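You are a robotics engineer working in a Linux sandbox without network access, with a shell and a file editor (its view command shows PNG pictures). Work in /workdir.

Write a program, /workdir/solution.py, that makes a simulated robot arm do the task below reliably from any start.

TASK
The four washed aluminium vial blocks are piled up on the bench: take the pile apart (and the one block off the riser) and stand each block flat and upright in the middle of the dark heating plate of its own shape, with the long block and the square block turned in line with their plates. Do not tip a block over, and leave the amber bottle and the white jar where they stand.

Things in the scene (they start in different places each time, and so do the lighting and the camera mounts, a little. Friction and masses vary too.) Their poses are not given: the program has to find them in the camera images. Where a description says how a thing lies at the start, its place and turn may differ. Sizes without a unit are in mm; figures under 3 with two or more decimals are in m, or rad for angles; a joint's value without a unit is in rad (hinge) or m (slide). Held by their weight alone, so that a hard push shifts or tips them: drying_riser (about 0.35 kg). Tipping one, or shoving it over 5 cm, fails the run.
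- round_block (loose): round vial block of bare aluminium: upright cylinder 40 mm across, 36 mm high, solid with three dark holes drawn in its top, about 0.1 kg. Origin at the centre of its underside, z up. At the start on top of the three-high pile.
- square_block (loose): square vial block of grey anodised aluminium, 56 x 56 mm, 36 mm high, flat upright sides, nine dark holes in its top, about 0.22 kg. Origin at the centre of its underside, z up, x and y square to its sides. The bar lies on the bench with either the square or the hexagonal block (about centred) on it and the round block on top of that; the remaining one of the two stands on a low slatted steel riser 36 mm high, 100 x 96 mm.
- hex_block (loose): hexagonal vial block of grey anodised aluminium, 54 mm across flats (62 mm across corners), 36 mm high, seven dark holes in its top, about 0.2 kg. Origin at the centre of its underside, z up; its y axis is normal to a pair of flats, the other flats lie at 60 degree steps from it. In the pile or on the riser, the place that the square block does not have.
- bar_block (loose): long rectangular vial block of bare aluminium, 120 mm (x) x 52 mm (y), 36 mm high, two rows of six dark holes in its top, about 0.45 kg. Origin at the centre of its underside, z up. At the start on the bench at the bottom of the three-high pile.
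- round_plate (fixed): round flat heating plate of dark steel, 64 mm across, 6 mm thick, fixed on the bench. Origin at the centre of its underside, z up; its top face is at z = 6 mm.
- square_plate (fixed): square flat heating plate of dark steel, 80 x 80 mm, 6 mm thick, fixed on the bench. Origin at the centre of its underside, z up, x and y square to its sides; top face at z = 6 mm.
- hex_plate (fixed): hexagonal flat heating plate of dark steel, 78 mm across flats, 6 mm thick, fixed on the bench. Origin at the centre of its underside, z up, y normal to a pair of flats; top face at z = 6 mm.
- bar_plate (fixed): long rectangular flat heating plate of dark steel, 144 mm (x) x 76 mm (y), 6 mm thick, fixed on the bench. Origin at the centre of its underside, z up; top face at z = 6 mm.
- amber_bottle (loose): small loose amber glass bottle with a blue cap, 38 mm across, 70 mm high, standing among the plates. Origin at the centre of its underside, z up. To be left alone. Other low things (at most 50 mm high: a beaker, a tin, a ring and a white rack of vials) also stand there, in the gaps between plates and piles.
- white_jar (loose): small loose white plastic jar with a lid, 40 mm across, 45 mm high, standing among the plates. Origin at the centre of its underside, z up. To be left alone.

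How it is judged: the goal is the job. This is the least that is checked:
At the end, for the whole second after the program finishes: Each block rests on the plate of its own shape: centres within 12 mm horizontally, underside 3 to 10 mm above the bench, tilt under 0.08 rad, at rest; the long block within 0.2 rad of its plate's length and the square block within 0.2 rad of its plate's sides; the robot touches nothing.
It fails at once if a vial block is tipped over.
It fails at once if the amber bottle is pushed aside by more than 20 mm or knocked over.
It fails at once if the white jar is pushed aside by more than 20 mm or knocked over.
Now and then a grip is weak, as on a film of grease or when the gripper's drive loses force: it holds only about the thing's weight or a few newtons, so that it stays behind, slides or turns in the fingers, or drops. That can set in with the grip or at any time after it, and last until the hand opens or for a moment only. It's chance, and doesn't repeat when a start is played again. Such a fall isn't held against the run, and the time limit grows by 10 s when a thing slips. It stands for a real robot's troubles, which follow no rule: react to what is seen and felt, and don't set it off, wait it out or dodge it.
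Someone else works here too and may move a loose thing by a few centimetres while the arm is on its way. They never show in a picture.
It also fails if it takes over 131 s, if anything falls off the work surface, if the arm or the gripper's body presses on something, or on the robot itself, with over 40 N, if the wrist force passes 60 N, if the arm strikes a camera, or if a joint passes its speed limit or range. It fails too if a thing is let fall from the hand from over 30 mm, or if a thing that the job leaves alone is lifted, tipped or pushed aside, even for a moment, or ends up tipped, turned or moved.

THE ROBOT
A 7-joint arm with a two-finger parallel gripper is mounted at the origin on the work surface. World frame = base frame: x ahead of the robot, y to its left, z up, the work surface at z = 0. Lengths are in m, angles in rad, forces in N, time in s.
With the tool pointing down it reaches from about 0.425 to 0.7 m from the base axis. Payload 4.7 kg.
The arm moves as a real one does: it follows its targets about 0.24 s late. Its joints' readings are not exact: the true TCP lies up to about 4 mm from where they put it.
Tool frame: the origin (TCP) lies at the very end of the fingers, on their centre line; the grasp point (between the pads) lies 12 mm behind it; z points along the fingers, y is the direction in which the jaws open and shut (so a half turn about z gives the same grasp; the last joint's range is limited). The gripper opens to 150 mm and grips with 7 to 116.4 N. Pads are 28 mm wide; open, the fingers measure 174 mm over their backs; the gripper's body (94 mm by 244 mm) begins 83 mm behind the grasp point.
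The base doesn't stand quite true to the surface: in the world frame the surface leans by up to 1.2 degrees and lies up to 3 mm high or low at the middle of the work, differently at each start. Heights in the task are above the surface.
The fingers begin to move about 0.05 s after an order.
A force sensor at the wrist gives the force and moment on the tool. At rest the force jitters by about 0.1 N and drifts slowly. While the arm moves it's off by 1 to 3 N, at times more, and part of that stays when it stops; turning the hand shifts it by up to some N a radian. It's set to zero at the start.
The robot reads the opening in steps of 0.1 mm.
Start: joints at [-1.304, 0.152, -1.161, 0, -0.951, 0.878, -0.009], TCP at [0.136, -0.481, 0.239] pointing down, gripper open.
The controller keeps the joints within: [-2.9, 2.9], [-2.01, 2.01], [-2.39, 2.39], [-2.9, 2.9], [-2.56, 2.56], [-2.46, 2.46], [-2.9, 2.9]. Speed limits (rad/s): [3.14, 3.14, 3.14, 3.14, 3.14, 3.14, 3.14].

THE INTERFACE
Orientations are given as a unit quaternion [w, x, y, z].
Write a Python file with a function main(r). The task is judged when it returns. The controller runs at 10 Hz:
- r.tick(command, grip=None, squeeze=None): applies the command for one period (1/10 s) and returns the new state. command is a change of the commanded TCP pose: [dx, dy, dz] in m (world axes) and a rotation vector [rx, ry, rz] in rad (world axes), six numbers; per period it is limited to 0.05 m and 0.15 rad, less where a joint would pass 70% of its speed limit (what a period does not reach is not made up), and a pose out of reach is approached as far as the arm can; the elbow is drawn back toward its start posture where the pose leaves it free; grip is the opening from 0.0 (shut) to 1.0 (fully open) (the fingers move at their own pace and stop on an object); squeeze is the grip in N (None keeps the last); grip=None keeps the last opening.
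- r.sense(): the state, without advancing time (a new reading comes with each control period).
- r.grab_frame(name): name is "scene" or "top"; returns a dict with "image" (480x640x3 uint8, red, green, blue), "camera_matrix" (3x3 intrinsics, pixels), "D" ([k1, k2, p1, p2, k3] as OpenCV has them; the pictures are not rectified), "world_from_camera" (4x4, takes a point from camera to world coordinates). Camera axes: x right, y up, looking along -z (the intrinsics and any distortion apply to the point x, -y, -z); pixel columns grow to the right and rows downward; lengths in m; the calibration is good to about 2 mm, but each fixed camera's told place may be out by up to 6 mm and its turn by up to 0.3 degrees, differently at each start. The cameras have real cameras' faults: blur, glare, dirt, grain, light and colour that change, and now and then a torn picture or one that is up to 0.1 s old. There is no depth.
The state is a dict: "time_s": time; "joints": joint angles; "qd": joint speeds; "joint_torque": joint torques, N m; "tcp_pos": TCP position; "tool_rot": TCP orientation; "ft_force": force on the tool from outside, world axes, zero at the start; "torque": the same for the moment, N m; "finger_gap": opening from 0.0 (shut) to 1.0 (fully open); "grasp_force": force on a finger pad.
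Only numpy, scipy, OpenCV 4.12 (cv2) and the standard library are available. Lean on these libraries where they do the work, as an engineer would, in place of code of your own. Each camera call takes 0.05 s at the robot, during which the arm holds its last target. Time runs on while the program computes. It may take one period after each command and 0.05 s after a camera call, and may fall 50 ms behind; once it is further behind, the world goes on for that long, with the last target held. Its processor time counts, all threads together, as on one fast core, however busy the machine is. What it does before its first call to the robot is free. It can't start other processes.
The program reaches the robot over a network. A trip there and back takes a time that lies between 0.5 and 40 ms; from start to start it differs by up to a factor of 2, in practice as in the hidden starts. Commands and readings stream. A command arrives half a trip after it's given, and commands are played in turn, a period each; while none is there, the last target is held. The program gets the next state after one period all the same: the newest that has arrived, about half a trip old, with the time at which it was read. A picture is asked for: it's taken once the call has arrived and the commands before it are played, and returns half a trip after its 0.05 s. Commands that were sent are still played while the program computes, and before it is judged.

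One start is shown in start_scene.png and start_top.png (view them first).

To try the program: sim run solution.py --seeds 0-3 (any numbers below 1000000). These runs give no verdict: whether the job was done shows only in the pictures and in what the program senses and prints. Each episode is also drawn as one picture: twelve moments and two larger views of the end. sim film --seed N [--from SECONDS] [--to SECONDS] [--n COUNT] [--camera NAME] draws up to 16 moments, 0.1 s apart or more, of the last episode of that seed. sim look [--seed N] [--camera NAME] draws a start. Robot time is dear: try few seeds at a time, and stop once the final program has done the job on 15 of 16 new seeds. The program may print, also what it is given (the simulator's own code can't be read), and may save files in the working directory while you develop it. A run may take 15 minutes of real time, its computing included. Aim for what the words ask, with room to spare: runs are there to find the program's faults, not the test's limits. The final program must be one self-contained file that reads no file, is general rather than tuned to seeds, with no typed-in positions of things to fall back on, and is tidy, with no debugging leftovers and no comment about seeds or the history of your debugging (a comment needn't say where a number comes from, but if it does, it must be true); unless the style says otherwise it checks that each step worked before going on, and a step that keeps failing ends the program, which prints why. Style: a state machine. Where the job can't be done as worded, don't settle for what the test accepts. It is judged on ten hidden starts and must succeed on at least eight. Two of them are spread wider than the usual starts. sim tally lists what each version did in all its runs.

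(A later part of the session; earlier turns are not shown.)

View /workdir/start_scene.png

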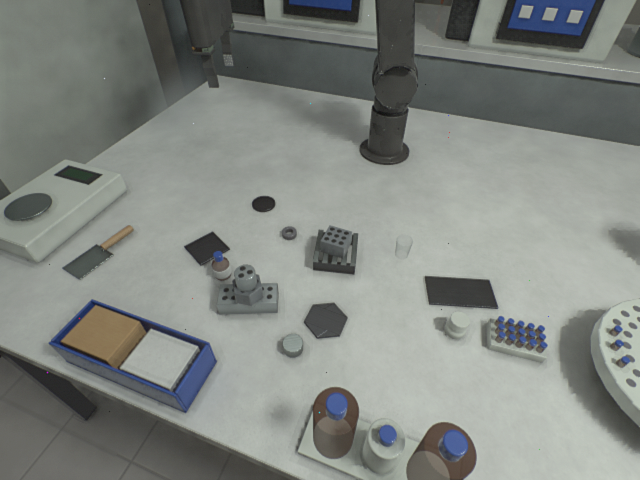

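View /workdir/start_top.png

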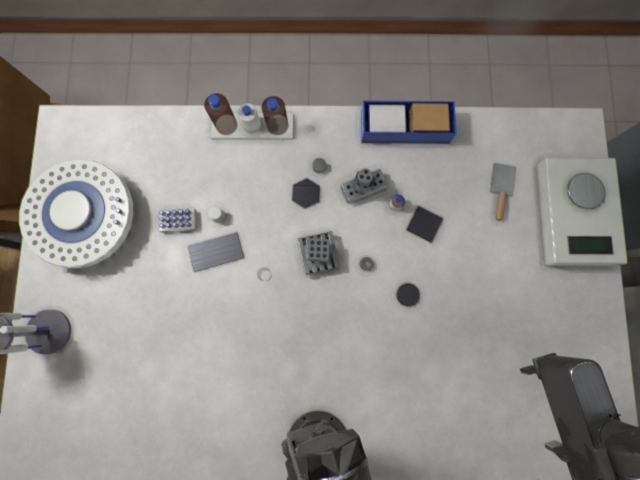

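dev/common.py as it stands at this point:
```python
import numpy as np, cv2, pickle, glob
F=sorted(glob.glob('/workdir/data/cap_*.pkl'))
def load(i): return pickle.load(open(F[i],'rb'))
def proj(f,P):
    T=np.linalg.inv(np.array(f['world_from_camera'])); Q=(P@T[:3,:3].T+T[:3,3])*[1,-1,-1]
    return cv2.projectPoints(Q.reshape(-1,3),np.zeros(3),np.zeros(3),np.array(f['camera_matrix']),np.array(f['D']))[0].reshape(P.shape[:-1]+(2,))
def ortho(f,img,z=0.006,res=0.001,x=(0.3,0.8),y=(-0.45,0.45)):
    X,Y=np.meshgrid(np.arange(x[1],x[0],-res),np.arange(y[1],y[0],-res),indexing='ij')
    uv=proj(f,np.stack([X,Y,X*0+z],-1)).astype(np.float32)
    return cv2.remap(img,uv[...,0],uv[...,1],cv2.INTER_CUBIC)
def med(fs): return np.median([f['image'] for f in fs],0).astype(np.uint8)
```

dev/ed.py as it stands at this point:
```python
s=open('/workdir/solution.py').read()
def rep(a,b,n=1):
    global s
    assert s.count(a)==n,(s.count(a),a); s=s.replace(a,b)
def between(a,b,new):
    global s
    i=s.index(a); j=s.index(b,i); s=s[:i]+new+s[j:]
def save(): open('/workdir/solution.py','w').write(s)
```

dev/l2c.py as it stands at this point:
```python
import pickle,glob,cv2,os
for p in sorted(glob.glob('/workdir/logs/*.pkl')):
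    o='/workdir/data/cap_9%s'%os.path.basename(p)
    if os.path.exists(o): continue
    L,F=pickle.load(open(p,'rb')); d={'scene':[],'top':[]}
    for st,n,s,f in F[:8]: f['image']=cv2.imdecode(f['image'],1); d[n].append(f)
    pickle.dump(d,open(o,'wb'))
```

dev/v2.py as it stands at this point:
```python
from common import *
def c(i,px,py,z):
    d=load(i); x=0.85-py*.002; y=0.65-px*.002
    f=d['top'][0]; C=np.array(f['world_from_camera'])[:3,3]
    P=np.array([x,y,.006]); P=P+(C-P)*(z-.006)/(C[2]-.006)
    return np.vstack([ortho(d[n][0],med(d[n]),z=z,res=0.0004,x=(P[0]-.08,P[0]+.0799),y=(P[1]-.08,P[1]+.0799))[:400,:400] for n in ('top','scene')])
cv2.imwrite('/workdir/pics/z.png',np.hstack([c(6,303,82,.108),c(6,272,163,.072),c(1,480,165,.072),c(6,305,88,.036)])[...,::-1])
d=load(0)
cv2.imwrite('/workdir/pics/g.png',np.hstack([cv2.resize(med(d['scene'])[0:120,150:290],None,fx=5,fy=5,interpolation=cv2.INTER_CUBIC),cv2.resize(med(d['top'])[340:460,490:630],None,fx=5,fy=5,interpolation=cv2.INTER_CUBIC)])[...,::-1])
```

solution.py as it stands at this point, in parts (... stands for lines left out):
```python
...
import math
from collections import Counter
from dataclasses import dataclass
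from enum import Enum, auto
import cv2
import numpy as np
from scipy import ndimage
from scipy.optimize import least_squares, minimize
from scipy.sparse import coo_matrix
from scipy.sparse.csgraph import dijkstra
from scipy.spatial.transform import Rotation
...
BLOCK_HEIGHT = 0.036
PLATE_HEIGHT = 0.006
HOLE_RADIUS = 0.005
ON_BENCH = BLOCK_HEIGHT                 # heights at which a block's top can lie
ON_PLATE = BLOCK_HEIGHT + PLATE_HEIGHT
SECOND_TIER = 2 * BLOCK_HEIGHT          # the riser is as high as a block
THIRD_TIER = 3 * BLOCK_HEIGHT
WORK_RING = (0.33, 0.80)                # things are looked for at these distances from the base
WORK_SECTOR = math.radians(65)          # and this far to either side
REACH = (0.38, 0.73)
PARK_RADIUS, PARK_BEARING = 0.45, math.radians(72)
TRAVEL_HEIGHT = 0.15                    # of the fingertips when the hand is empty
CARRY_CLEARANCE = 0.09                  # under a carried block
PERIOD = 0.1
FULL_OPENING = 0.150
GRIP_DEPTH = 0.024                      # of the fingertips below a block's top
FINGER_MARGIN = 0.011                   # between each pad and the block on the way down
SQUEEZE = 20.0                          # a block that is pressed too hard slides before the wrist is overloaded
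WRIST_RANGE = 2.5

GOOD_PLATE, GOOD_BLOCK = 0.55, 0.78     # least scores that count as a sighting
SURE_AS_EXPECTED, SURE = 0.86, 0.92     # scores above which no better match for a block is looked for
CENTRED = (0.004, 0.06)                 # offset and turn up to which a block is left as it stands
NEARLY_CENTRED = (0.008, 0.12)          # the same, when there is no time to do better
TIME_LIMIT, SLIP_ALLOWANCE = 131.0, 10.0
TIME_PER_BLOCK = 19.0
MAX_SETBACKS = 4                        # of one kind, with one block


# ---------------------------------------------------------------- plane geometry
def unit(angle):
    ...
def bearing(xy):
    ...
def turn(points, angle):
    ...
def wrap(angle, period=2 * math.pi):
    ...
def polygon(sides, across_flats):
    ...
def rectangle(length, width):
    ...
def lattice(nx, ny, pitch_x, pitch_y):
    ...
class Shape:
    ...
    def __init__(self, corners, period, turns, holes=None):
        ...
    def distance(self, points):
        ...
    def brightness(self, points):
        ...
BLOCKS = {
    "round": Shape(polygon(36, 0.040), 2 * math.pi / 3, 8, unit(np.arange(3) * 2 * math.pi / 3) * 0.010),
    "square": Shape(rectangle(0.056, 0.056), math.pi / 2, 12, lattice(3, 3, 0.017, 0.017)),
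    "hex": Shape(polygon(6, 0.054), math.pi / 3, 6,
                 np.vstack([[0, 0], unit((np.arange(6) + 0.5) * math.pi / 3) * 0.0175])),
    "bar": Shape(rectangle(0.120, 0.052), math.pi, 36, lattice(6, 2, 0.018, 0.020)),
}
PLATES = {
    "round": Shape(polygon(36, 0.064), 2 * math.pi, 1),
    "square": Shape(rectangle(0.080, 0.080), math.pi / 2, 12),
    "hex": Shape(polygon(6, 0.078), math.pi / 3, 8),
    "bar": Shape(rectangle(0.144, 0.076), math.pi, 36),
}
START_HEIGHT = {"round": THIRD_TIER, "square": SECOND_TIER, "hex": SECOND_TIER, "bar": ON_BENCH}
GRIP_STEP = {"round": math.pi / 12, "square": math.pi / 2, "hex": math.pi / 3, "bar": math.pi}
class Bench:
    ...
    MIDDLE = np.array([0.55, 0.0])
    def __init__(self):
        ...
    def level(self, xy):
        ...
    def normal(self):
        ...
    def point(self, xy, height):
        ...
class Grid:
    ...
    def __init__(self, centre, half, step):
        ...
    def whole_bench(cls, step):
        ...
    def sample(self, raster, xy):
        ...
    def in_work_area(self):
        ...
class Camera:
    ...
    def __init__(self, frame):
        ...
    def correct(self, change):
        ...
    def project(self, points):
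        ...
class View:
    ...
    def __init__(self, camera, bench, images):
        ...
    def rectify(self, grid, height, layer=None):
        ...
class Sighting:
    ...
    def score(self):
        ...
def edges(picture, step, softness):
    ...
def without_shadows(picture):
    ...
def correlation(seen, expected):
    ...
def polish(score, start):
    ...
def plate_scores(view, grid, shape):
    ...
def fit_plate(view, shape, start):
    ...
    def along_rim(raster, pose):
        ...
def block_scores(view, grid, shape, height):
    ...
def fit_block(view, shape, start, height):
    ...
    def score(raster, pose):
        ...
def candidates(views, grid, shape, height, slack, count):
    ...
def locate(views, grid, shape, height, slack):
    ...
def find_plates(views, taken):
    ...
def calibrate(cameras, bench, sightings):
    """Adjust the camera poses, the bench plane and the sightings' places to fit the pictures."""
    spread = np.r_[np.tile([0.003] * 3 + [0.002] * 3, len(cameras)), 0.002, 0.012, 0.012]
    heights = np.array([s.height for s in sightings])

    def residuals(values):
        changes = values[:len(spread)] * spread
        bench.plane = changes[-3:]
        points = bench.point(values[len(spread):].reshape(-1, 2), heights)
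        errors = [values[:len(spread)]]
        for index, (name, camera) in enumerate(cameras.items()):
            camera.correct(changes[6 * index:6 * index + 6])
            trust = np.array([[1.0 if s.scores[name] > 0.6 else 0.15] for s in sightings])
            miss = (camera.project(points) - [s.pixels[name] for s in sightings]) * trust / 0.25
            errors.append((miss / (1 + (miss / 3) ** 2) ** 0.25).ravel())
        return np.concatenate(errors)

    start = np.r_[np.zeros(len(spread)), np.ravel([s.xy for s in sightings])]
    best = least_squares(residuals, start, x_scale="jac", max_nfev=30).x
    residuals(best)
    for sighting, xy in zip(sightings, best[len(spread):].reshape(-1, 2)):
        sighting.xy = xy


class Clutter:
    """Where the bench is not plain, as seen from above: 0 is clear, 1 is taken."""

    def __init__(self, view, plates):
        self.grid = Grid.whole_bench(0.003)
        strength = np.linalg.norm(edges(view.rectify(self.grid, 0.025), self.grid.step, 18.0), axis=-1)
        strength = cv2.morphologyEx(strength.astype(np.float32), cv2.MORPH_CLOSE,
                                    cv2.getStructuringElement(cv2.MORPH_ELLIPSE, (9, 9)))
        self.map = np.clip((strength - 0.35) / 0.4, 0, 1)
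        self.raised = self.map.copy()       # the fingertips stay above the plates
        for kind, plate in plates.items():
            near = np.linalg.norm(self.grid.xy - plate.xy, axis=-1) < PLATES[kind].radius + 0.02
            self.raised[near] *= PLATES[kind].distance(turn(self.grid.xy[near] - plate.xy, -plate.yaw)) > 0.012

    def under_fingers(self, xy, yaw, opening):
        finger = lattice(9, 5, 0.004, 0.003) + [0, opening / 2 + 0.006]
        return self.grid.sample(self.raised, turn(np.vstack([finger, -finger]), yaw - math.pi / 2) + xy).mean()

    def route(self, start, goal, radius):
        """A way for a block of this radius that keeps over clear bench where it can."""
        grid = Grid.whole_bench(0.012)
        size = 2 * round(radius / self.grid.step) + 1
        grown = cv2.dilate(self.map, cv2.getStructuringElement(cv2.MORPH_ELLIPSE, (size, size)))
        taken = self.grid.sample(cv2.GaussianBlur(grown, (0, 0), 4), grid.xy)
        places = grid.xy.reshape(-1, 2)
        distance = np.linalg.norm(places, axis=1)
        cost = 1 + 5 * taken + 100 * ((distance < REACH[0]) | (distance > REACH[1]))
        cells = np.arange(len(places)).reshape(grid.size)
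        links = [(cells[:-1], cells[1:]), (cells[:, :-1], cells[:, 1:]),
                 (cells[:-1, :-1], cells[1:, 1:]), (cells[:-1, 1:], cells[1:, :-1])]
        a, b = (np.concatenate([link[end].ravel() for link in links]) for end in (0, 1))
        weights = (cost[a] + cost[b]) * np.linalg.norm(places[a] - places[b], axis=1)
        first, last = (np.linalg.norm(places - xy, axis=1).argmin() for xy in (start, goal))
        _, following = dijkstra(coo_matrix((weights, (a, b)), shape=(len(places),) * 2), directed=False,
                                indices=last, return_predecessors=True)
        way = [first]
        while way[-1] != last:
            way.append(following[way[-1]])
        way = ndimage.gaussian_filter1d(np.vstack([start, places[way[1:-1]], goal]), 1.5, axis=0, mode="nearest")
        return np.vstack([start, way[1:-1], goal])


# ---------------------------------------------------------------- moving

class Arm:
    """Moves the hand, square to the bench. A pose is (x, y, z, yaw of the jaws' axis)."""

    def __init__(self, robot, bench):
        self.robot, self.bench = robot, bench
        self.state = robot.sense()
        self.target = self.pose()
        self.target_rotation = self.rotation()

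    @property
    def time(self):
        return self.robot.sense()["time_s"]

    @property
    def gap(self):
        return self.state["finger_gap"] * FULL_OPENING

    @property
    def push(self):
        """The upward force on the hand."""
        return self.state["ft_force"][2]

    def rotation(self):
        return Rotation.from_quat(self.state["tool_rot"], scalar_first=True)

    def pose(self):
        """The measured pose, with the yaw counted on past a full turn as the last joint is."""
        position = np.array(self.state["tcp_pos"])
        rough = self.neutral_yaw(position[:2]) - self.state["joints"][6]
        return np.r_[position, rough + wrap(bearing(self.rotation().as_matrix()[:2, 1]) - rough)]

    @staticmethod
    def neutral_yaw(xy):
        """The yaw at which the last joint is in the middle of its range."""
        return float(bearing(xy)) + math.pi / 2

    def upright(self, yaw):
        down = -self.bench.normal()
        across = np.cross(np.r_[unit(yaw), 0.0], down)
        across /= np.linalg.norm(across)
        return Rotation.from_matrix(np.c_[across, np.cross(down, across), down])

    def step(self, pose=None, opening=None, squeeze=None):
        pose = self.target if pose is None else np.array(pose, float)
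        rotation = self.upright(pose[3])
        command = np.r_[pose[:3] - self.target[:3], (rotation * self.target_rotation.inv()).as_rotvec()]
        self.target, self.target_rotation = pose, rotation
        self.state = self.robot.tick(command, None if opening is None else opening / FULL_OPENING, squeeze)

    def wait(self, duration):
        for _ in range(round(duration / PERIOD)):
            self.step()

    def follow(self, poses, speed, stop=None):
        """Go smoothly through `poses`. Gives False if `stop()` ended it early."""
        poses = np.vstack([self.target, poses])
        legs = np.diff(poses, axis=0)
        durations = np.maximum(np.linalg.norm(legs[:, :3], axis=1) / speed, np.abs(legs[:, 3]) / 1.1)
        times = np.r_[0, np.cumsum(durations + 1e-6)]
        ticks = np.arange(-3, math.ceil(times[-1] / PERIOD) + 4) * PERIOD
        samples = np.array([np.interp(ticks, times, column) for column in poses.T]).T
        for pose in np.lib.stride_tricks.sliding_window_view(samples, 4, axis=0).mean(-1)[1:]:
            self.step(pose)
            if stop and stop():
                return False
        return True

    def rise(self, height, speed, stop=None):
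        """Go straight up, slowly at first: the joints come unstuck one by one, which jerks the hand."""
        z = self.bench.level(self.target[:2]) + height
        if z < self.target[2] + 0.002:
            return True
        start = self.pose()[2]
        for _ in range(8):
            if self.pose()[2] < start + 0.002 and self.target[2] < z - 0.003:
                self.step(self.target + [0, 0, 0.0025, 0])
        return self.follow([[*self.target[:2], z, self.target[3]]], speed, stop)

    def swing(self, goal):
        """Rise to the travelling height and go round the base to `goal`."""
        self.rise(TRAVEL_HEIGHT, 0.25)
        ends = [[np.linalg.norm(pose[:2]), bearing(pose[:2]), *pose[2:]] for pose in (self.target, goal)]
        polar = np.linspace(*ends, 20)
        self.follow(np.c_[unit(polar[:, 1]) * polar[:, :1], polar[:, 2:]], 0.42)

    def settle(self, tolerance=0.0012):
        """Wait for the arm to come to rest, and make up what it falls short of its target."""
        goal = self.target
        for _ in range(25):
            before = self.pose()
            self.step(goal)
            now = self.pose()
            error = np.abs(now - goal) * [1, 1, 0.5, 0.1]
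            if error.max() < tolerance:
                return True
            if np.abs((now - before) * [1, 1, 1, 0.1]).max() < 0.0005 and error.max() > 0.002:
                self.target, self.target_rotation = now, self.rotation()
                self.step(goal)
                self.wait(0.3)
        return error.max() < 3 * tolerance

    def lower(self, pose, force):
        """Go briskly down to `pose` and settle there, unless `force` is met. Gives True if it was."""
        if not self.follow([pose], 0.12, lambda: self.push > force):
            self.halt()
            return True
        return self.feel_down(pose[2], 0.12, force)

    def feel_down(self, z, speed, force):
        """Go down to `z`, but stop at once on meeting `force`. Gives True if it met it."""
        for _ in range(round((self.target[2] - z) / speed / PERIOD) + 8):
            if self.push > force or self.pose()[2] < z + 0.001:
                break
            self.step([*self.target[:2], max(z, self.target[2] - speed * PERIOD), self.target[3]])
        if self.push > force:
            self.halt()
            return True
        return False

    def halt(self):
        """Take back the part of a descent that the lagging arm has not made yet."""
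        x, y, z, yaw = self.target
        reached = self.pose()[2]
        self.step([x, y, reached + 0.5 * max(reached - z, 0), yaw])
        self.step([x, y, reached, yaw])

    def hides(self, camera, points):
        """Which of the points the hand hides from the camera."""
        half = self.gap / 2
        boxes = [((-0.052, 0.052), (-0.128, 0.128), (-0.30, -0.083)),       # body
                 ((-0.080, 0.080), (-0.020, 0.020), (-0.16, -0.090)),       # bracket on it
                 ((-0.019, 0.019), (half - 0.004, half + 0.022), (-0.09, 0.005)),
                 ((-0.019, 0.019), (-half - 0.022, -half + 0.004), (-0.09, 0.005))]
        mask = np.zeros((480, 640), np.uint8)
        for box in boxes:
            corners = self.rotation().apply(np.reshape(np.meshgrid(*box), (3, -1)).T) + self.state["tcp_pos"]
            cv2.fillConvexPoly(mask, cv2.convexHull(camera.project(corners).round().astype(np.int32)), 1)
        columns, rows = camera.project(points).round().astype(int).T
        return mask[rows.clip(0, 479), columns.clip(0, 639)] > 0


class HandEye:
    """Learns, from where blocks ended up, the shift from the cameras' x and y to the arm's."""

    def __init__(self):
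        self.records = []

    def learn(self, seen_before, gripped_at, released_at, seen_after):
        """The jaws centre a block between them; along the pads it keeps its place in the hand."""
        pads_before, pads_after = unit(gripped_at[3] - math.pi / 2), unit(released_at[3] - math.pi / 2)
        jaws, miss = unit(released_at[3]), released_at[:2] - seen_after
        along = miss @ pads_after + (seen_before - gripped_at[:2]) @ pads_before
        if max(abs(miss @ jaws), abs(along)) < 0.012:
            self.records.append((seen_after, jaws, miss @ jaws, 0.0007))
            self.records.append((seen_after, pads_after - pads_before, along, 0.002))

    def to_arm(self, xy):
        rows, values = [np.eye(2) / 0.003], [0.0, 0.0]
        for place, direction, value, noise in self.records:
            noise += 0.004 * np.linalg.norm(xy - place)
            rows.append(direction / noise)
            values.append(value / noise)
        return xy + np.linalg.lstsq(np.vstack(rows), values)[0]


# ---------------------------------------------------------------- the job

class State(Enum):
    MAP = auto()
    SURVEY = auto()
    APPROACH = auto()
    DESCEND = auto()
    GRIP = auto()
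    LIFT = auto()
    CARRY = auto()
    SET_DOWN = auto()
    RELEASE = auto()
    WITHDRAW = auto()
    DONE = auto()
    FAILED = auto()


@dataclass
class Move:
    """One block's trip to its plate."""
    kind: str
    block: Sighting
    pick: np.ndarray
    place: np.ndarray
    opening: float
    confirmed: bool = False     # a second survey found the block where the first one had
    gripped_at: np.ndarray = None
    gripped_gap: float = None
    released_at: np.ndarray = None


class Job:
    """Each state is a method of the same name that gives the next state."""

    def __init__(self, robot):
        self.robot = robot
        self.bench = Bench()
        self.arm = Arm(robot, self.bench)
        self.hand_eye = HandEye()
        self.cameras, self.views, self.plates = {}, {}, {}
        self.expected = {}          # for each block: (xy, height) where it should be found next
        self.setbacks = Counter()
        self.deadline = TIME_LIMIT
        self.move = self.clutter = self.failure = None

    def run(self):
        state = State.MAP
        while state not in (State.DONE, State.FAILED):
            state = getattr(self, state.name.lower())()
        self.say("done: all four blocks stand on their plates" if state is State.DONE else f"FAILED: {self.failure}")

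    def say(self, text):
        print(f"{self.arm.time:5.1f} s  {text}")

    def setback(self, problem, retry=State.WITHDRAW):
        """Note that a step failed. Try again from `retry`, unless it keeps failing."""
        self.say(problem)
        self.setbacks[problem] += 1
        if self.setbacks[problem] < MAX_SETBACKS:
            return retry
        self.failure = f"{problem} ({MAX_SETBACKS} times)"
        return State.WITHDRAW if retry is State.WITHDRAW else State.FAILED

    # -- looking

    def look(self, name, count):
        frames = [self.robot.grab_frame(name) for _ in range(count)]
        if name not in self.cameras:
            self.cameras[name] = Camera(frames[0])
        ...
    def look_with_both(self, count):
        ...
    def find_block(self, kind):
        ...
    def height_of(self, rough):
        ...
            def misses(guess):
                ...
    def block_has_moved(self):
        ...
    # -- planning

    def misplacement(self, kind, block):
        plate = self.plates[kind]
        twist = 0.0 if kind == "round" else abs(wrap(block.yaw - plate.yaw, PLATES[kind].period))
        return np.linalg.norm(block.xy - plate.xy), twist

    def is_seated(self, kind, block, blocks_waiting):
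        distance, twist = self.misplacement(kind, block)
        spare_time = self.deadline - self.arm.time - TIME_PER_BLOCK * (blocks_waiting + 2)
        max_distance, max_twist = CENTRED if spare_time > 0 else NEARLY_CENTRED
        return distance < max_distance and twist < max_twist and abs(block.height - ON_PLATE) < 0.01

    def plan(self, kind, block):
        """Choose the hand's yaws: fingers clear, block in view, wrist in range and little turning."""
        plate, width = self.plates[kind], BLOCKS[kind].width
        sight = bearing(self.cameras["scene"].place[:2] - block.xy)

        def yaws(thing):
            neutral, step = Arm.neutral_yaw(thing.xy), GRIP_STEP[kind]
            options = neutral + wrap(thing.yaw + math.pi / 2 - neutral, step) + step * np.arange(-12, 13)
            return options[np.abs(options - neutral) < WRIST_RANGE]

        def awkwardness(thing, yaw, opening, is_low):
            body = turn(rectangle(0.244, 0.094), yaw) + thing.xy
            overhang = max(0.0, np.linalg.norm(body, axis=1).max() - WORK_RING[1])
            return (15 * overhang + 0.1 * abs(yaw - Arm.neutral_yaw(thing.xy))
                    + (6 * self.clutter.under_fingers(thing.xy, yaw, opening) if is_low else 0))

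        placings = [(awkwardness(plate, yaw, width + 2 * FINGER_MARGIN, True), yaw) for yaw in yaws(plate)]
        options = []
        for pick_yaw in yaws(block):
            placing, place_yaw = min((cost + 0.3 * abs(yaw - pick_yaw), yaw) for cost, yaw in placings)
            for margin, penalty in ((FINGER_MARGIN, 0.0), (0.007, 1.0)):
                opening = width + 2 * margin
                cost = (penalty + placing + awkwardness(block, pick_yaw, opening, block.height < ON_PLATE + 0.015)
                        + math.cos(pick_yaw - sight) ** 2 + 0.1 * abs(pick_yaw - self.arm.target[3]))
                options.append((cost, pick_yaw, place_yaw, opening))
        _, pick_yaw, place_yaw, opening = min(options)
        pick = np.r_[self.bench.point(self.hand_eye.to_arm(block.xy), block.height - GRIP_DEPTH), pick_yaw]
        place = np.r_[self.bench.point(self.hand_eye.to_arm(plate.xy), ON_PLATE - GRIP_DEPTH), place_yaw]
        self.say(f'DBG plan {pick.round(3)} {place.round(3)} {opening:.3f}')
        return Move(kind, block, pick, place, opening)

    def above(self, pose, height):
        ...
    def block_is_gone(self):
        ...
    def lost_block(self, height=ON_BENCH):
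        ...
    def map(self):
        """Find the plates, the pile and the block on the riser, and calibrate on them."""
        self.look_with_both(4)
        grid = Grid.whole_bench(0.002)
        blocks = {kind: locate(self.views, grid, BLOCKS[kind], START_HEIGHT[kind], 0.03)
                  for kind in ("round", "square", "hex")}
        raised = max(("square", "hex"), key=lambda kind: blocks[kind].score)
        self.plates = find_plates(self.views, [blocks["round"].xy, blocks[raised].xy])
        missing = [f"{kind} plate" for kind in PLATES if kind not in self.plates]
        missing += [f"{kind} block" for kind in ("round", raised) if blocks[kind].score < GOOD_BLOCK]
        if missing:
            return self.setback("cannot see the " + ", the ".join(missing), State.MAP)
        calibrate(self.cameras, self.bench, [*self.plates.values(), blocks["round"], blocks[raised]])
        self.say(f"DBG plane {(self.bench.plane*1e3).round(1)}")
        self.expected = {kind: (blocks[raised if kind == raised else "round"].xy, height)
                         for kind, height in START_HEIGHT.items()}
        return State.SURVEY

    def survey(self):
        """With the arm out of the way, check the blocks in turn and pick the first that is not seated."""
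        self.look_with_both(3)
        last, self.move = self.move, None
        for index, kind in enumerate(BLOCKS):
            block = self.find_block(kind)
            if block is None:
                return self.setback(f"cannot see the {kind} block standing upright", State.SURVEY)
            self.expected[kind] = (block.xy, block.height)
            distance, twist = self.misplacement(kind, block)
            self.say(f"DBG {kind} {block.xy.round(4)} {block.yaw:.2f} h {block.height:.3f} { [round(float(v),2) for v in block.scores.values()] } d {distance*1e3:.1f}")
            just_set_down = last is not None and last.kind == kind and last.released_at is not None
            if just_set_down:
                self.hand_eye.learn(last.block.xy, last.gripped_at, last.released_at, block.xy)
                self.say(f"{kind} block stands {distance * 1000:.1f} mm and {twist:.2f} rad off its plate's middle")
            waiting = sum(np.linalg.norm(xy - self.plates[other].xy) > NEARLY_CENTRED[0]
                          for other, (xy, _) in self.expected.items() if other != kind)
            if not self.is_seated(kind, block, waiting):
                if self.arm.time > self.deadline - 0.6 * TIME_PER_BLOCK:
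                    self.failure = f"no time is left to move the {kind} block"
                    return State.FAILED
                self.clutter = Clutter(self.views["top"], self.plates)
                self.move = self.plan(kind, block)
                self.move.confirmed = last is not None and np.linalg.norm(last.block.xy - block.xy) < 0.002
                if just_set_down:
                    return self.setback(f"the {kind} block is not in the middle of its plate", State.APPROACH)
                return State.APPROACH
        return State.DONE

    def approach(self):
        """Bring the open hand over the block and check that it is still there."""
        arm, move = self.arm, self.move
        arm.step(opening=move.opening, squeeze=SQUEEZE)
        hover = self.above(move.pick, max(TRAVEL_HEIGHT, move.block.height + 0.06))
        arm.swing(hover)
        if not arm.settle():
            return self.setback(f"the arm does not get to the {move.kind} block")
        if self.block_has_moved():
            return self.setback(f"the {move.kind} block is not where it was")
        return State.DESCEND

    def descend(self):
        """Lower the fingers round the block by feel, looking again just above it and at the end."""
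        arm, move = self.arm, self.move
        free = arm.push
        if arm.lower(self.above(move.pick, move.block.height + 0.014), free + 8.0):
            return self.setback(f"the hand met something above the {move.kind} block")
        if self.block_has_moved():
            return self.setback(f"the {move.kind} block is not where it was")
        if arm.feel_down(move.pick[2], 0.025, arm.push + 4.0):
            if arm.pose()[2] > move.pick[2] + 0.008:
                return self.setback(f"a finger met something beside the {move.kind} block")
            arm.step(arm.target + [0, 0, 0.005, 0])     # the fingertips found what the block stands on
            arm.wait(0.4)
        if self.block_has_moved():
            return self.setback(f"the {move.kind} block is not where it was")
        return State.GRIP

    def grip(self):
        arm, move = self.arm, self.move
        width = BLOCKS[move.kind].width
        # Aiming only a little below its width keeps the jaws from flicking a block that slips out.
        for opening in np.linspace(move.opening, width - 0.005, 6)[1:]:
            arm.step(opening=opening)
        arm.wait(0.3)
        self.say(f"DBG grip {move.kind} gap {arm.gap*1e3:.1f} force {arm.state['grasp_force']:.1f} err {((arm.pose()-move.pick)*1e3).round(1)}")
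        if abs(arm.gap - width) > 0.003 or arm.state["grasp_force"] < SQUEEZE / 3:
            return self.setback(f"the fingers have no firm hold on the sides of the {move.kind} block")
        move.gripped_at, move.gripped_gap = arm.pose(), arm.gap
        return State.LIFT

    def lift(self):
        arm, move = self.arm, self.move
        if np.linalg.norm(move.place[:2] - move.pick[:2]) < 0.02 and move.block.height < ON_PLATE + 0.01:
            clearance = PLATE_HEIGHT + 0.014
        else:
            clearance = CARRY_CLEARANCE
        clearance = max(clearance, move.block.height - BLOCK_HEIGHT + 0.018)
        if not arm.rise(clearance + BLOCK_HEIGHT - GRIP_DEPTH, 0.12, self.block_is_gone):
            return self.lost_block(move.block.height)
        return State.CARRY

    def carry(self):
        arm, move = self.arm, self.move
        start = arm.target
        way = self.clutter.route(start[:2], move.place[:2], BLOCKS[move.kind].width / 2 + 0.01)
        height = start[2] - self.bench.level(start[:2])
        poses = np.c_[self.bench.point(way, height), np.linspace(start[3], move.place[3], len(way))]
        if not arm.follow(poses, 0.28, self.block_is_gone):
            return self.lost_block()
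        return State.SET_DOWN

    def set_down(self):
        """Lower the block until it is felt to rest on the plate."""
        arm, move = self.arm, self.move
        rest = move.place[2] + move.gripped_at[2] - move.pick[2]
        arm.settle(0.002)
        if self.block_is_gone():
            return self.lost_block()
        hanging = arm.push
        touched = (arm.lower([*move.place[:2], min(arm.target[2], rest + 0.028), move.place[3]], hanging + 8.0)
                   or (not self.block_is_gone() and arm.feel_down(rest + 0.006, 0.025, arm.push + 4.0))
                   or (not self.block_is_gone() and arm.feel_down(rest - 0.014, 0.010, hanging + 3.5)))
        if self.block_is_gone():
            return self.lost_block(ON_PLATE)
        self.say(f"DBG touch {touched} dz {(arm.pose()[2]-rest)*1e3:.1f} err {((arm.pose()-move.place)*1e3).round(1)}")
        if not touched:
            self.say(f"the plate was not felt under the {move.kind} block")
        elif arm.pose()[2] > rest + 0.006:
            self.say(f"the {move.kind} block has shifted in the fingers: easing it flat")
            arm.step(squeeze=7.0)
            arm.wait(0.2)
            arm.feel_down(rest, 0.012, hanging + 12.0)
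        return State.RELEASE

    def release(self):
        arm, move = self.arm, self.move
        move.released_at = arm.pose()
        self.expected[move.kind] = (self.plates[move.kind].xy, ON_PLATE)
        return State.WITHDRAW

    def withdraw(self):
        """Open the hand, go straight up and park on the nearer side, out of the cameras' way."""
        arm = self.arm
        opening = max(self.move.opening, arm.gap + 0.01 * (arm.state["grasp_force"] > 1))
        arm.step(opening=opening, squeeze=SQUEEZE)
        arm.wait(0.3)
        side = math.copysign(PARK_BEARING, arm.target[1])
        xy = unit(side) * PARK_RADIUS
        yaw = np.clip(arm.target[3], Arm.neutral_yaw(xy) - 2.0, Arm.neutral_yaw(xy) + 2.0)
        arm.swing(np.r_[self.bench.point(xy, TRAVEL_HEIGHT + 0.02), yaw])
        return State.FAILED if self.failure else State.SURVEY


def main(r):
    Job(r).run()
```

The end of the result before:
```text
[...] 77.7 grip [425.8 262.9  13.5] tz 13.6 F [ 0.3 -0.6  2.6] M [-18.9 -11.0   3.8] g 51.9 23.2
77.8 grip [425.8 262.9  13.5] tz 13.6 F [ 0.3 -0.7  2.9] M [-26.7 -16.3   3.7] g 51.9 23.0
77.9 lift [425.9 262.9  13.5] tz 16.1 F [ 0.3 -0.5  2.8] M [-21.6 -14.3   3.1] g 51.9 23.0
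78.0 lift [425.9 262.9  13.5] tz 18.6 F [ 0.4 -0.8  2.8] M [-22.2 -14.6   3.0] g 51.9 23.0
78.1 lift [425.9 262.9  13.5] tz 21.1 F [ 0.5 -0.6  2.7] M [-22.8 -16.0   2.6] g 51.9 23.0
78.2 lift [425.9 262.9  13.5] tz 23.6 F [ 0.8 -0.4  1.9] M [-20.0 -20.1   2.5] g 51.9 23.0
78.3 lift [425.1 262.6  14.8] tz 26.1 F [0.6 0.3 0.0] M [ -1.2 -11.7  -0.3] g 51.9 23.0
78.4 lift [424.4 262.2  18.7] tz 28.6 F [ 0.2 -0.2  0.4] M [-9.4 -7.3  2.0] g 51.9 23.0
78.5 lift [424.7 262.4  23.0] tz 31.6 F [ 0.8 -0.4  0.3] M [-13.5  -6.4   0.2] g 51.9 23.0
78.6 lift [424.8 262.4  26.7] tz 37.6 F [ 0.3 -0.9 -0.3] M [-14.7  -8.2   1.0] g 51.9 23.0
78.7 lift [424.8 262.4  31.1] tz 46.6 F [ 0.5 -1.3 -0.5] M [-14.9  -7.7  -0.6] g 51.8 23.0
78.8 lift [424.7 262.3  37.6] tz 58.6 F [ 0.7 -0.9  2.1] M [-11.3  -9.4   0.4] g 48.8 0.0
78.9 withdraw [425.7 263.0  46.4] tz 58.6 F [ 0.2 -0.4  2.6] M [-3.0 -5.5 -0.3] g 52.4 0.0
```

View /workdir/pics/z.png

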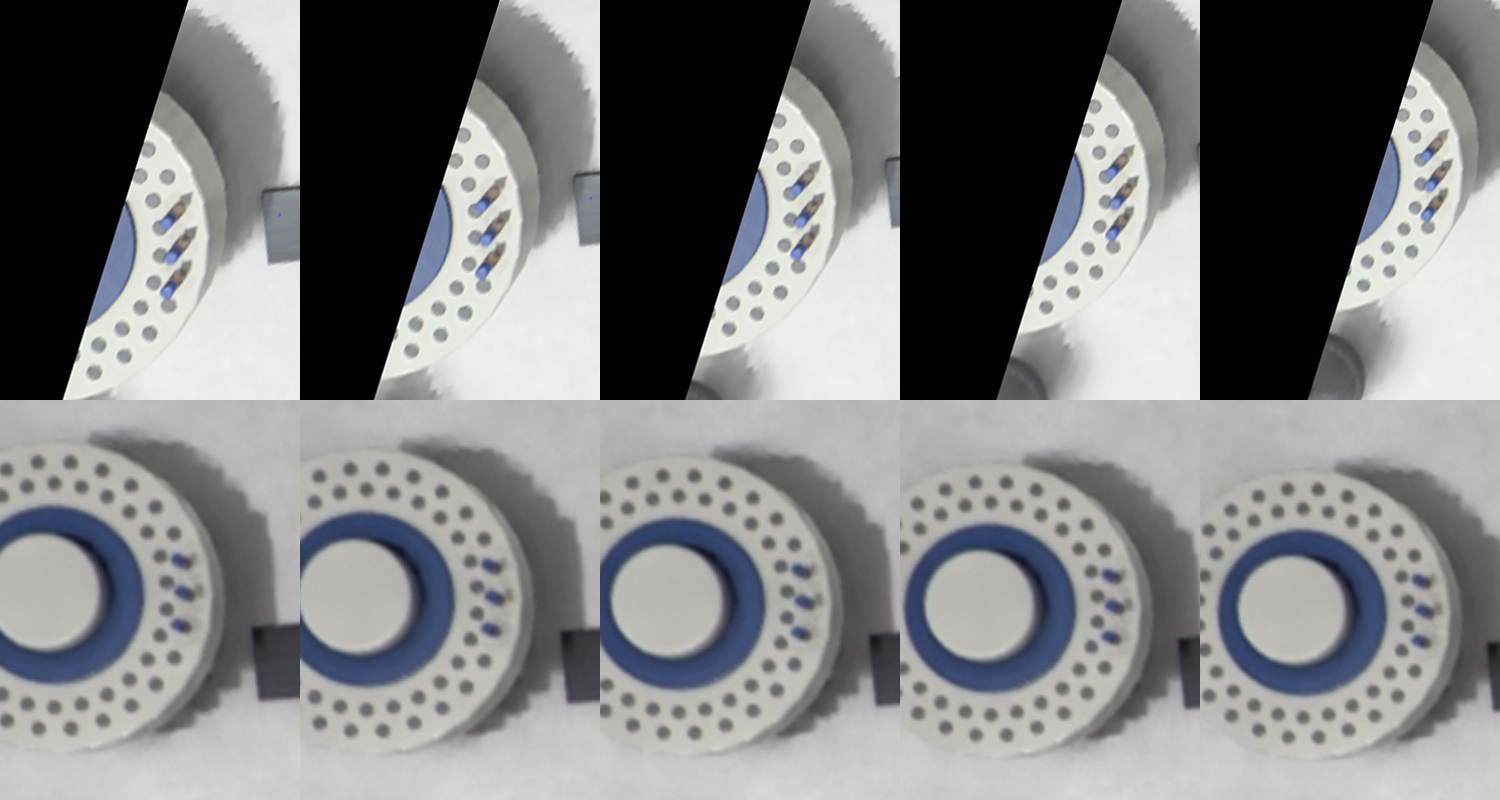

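```bash
cd /workdir/dev; cat > diff.py <<'E'
from common import *
import sys,os
ims=[]
for p in (sys.argv[1:] or sorted(glob.glob('/workdir/logs/*.pkl'))):
    L,Fr=pickle.load(open(p,'rb')); T=[f for _,n,_,f in Fr if n=='top']
    for f in T[:3]+T[-3:]:
        if f['image'].ndim<3: f['image']=cv2.imdecode(f['image'],1)
    a,b=[cv2.cvtColor(ortho(T[0],med(x),res=.0017,x=(.25,.8),y=(-.55,.55)),cv2.COLOR_RGB2GRAY).astype(float) for x in (T[:3],T[-3:])]
    a,b=[np.clip(x/cv2.GaussianBlur(x,(0,0),25)*170,0,255) for x in (a,b)]
    im=np.dstack([b,b,a]).astype(np.uint8); cv2.putText(im,os.path.basename(p),(5,315),0,.5,(255,0,0),1); ims.append(im)
ims+=[ims[0]*0]*(-len(ims)%3)
cv2.imwrite('/workdir/pics/z.png',np.vstack([np.hstack(ims[k:k+3]) for k in range(0,len(ims),3)]))
E
python3 diff.py
```

View /workdir/pics/z.png

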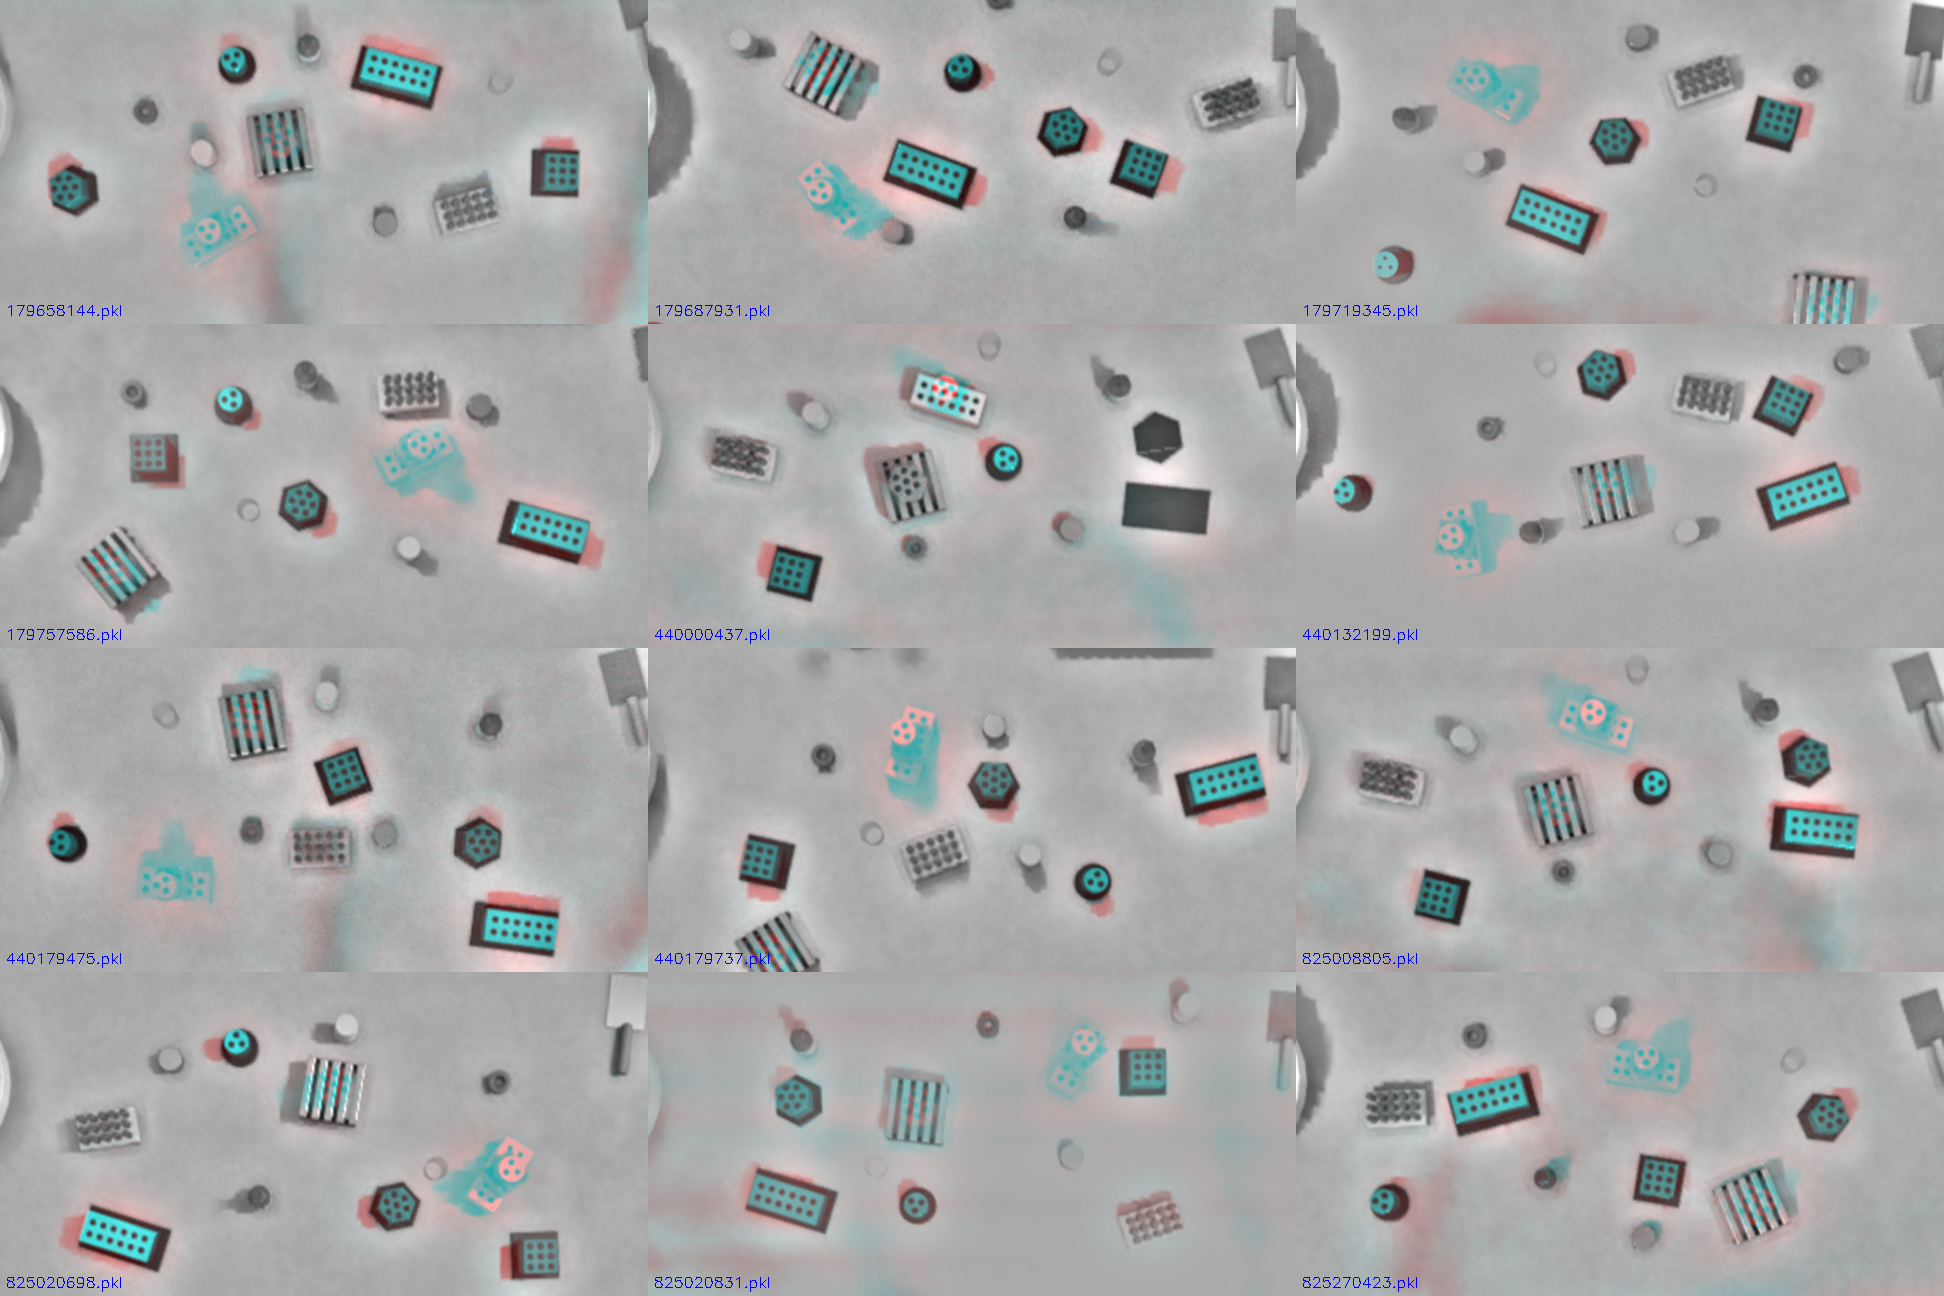

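```bash
cd /workdir/dev; python3 - <<'E'
import ed
ed.s=''.join(l for l in ed.s.splitlines(True) if 'DBG' not in l)
from ed import *
between("    def setback","    # -- looking",'''    def setback(self, problem, retry=State.RELEASE, abort=State.RELEASE):
        """Note that a step failed. Go on with `retry`, or wind up by `abort` if it keeps failing."""
        self.say(problem)
        self.setbacks[problem] += 1
        if self.setbacks[problem] < MAX_SETBACKS:
            return retry
        self.failure = f"{problem} ({MAX_SETBACKS} times)"
        return abort

''')
rep('join(missing), State.MAP)','join(missing), State.MAP, State.FAILED)')
rep('upright", State.SURVEY)','upright", State.SURVEY, State.FAILED)')
between("    def is_seated","    def plan",'''    def is_seated(self, kind, block):
        """A block gets two tries at being centred closely, time allowing; after that, nearly will do."""
        waiting = len(set(BLOCKS) - self.seated - {kind})
        spare_time = self.deadline - self.arm.time - TIME_PER_BLOCK * (waiting + 2)
        strict = spare_time > 0 and kind not in self.seated and self.placings[kind] <= 2
        max_distance, max_twist = CENTRED if strict else NEARLY_CENTRED
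        distance, twist = self.misplacement(kind, block)
        return distance < max_distance and twist < max_twist and abs(block.height - ON_PLATE) < 0.01

''')
rep("# the same, when there is no time to do better","# the same, when there is no chance to do better")
rep("        self.setbacks = Counter()\n","        self.seated = set()\n        self.blocked = []           # moves in which a finger met something\n        self.placings, self.setbacks = Counter(), Counter()\n")
between("            distance, twist = self.misplacement(kind, block)\n            just","    def approach",'''            just_set_down = last is not None and last.kind == kind and last.released_at is not None
            if just_set_down:
                self.hand_eye.learn(last.block.xy, last.gripped_at, last.released_at, block.xy)
                distance, twist = self.misplacement(kind, block)
                self.say(f"the {kind} block stands {distance * 1000:.1f} mm and {twist:.2f} rad off its plate's middle")
            if self.is_seated(kind, block):
                self.seated.add(kind)
                continue
            self.seated.discard(kind)
            if self.arm.time > self.deadline - 0.6 * TIME_PER_BLOCK:
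                self.failure = f"no time is left to move the {kind} block"
                return State.FAILED
            self.clutter = Clutter(self.views["top"], self.plates)
            self.move = self.plan(kind, block)
            self.move.confirmed = last is not None and np.linalg.norm(last.block.xy - block.xy) < 0.002
            if just_set_down:
                return self.setback(f"the {kind} block needs centring", State.APPROACH, State.FAILED)
            return State.APPROACH
        return State.DONE

''')
rep("for index, kind in enumerate(BLOCKS):","for kind in BLOCKS:")
rep('''        placings = [(''','''        def failures(yaw, opening):
            return sum(1 + (move.opening == opening) for move in self.blocked
                       if np.linalg.norm(move.block.xy - block.xy) < 0.01
                       and abs(wrap(move.pick[3] - yaw, math.pi)) < 0.6)

        placings = [(''')
rep("abs(pick_yaw - self.arm.target[3]))","abs(pick_yaw - self.arm.target[3])\n                        + 1.5 * failures(pick_yaw, opening))")
rep('''                return self.setback(f"a finger met''','''                self.blocked.append(move)
                return self.setback(f"a finger met''')
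between("        if abs(arm.gap - width) > 0.003","        move.gripped_at,",'''        if abs(arm.gap - width) > 0.003:
            return self.setback(f"the fingers did not close on the sides of the {move.kind} block")
        if arm.state["grasp_force"] < 0.9 * SQUEEZE:
            arm.step(opening=move.opening)
            arm.wait(0.3)
            return self.setback(f"the grip on the {move.kind} block is weak", State.GRIP)
''')
between("        return State.RELEASE\n\n    def release","        side = ",'''        move.released_at = arm.pose()
        self.placings[move.kind] += 1
        self.expected[move.kind] = (self.plates[move.kind].xy, ON_PLATE)
        return State.RELEASE

    def release(self):
        arm = self.arm
        opening = self.move.opening
        if arm.state["grasp_force"] > 1.0:
            opening = min(max(opening, arm.gap + 0.012), FULL_OPENING)
        arm.step(opening=opening, squeeze=SQUEEZE)
        arm.wait(0.3)
        if arm.gap < opening - 0.004:
            return self.setback(f"the hand does not open at the {self.move.kind} block", abort=State.FAILED)
        return State.WITHDRAW

    def withdraw(self):
        """Go straight up and park on the nearer side, out of the cameras' way."""
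        arm = self.arm
''')
rep('''    def grip(self):
''','''    def grip(self):
        """Close the jaws, and check that they hold the block's width with the full force."""
''')
rep('''    def lift(self):
''','''    def lift(self):
        """Lift the block clear of everything, or only just off its plate if it is to be centred."""
''')
rep('''    def carry(self):
''','''    def carry(self):
        """Take the block to above its plate, watching that it stays in the hand."""
''')
rep('''    def release(self):
''','''    def release(self):
        """Open the hand, whether the block is on its plate or a step has failed."""
''')
rep('"""Go briskly down to `pose` and settle there, unless','"""Go briskly down to `pose`, unless')
save()
E
cat > t3.py <<'E'
# offline: does the look from under the hand notice a shifted block, and stay quiet otherwise?
import sys,pickle,glob,cv2,numpy as np
sys.path.insert(0,'/workdir'); import solution as S
from multiprocessing import Pool
def one(p):
    rng=np.random.default_rng(0)
    L,F=pickle.load(open(p,'rb'))
    for x in F: x[3]['image']=cv2.imdecode(x[3]['image'],1)
    class R:
        i=0; shift=None
        def sense(s): return dict(F[max(s.i-1,0)][2],time_s=0)
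        def grab_frame(s,n):
            s.i+=1; f=F[s.i-1][3]
            if s.shift is not None: f=dict(f,image=cv2.warpAffine(f['image'],np.c_[np.eye(2),s.shift],(640,480)))
            return f
    r=R(); j=S.Job(r); j.say=lambda t:None; j.map(); out=[]
    while r.i<len(F):
        i=r.i
        if F[i][0]=='survey':
            j.look_with_both(3); j.move=None
            for k in S.BLOCKS:
                b=j.find_block(k)
                if b is None: out.append(('LOST',k,p,i)); break
                j.expected[k]=(b.xy,b.height)
                nxt=F[r.i][2]['tcp_pos'][:2] if r.i<len(F) else np.zeros(2)
                if np.linalg.norm(b.xy-nxt)<.012: j.move=S.Move(k,b,None,None,0); break
        else:
            j.arm.state=F[i][2]
            if j.move:
                r.shift=None; a=j.block_has_moved(); res=[]
                if r.i>i:
                  for t in range(5):
                    r.i=i; d=S.unit(rng.uniform(0,7))*rng.uniform(.015,.05); c=j.cameras['scene']; b=j.move.block
                    r.shift=c.project(j.bench.point(b.xy+d,b.height))-c.project(j.bench.point(b.xy,b.height)); res.append(j.block_has_moved())
                  out.append((j.move.kind,bool(a),int(sum(res))))
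            r.shift=None; r.i=i+3
    return out
if __name__=='__main__':
    O=sum(Pool(4).map(one,sorted(glob.glob('/workdir/logs/*.pkl'))),[])
    print([o for o in O if o[0]=='LOST'])
    for k in S.BLOCKS:
        o=[x for x in O if x[0]==k]; print(k,len(o),'false alarms',sum(x[1] for x in o),'caught',sum(x[2] for x in o),'of',5*len(o))
E
OMP_NUM_THREADS=1 OPENBLAS_NUM_THREADS=1 python3 t3.py
sed -e 's/^    tag=/    plan=j.plan; seen=set()\n    def bad(kind,block):\n        m=plan(kind,block); print("   plan",kind,block.xy.round(3),round(block.height,3),{k:round(float(v),2) for k,v in block.scores.items()})\n        if kind not in seen and kind in OFF:\n            m.place[:2]-=OFF[kind]*m.place[:2]\/np.linalg.norm(m.place[:2]); m.place[3]+=.4\n        seen.add(kind); return m\n    j.plan=bad\n    tag=/' -e 's/^class P:/OFF={"round":.036,"hex":.075}\nclass P:/' wrap.py > inj1.py; sed 's/^OFF=.*/OFF={"square":.045,"bar":.04}/' inj1.py > inj2.py; cd ..; sim run dev/inj1.py --seeds 3; sim run dev/inj2.py --seeds 3
```

```text
[]
round 39 false alarms 0 caught 195 of 195
square 33 false alarms 0 caught 165 of 165
hex 27 false alarms 0 caught 135 of 135
bar 29 false alarms 0 caught 144 of 145
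seed 3: ran (110.07 s, 4.5 s of it while the program computed)
  peaks (forces smoothed over 0.04 s; joint_speed as a share of its limit): {'wrist_N': 19.03, 'joint_speed': 0.32}
  printed:
    log 131422858
       plan round [ 0.572 -0.149] 0.108 {'scene': 0.96, 'top': 0.99}
     21.2 s  the round block stands 49.7 mm and 0.00 rad off its plate's middle
       plan round [0.612 0.142] 0.04 {'scene': 0.87, 'top': 0.98}
     21.2 s  the round block needs centring
     37.5 s  the round block stands 4.8 mm and 0.00 rad off its plate's middle
       plan square [0.383 0.35 ] 0.072 {'scene': 0.98, 'top': 0.98}
     54.0 s  the square block stands 3.1 mm and 0.00 rad off its plate's middle
       plan hex [ 0.575 -0.146] 0.072 {'scene': 0.97, 'top': 0.98}
     73.5 s  the hex block stands 75.6 mm and 0.39 rad off its plate's middle
       plan hex [0.416 0.03 ] 0.036 {'scene': 0.98, 'top': 0.97}
     73.5 s  the hex block needs centring
     90.0 s  the hex block stands 0.7 mm and 0.01 rad off its plate's middle
       plan bar [ 0.575 -0.149] 0.036 {'scene': 0.97, 'top': 0.99}
    108.7 s  the bar block stands 1.6 mm and 0.00 rad off its plate's middle
    108.7 s  done: all four blocks stand on their plates
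seed 3 drawn, picture: /workdir/pics/film_72_3.png
1 run
seed 3: ran (107.23 s, 4.91 s of it while the program computed)
  peaks (forces smoothed over 0.04 s; joint_speed as a share of its limit): {'wrist_N': 8.92, 'joint_speed': 0.29}
  printed:
    log 276635077
       plan round [ 0.572 -0.149] 0.108 {'scene': 0.96, 'top': 0.99}
     21.4 s  the round block stands 1.2 mm and 0.00 rad off its plate's middle
       plan square [0.383 0.35 ] 0.072 {'scene': 0.98, 'top': 0.98}
     37.2 s  the square block stands 51.3 mm and 0.41 rad off its plate's middle
       plan square [0.525 0.27 ] 0.041 {'scene': 0.77, 'top': 0.97}
     37.2 s  the square block needs centring
     44.1 s  the grip on the square block is weak
     54.1 s  the square block stands 2.0 mm and 0.00 rad off its plate's middle
       plan hex [ 0.575 -0.146] 0.072 {'scene': 0.97, 'top': 0.98}
     71.7 s  the hex block stands 0.5 mm and 0.01 rad off its plate's middle
       plan bar [ 0.575 -0.149] 0.036 {'scene': 0.97, 'top': 0.99}
     90.1 s  the bar block stands 37.5 mm and 0.39 rad off its plate's middle
       plan bar [ 0.42  -0.347] 0.042 {'scene': 0.95, 'top': 0.99}
     90.1 s  the bar block needs centring
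    105.8 s  the bar block stands 2.3 mm and 0.01 rad off its plate's middle
    105.8 s  done: all four blocks stand on their plates
seed 3 drawn, picture: /workdir/pics/film_73_3.png
1 run
```

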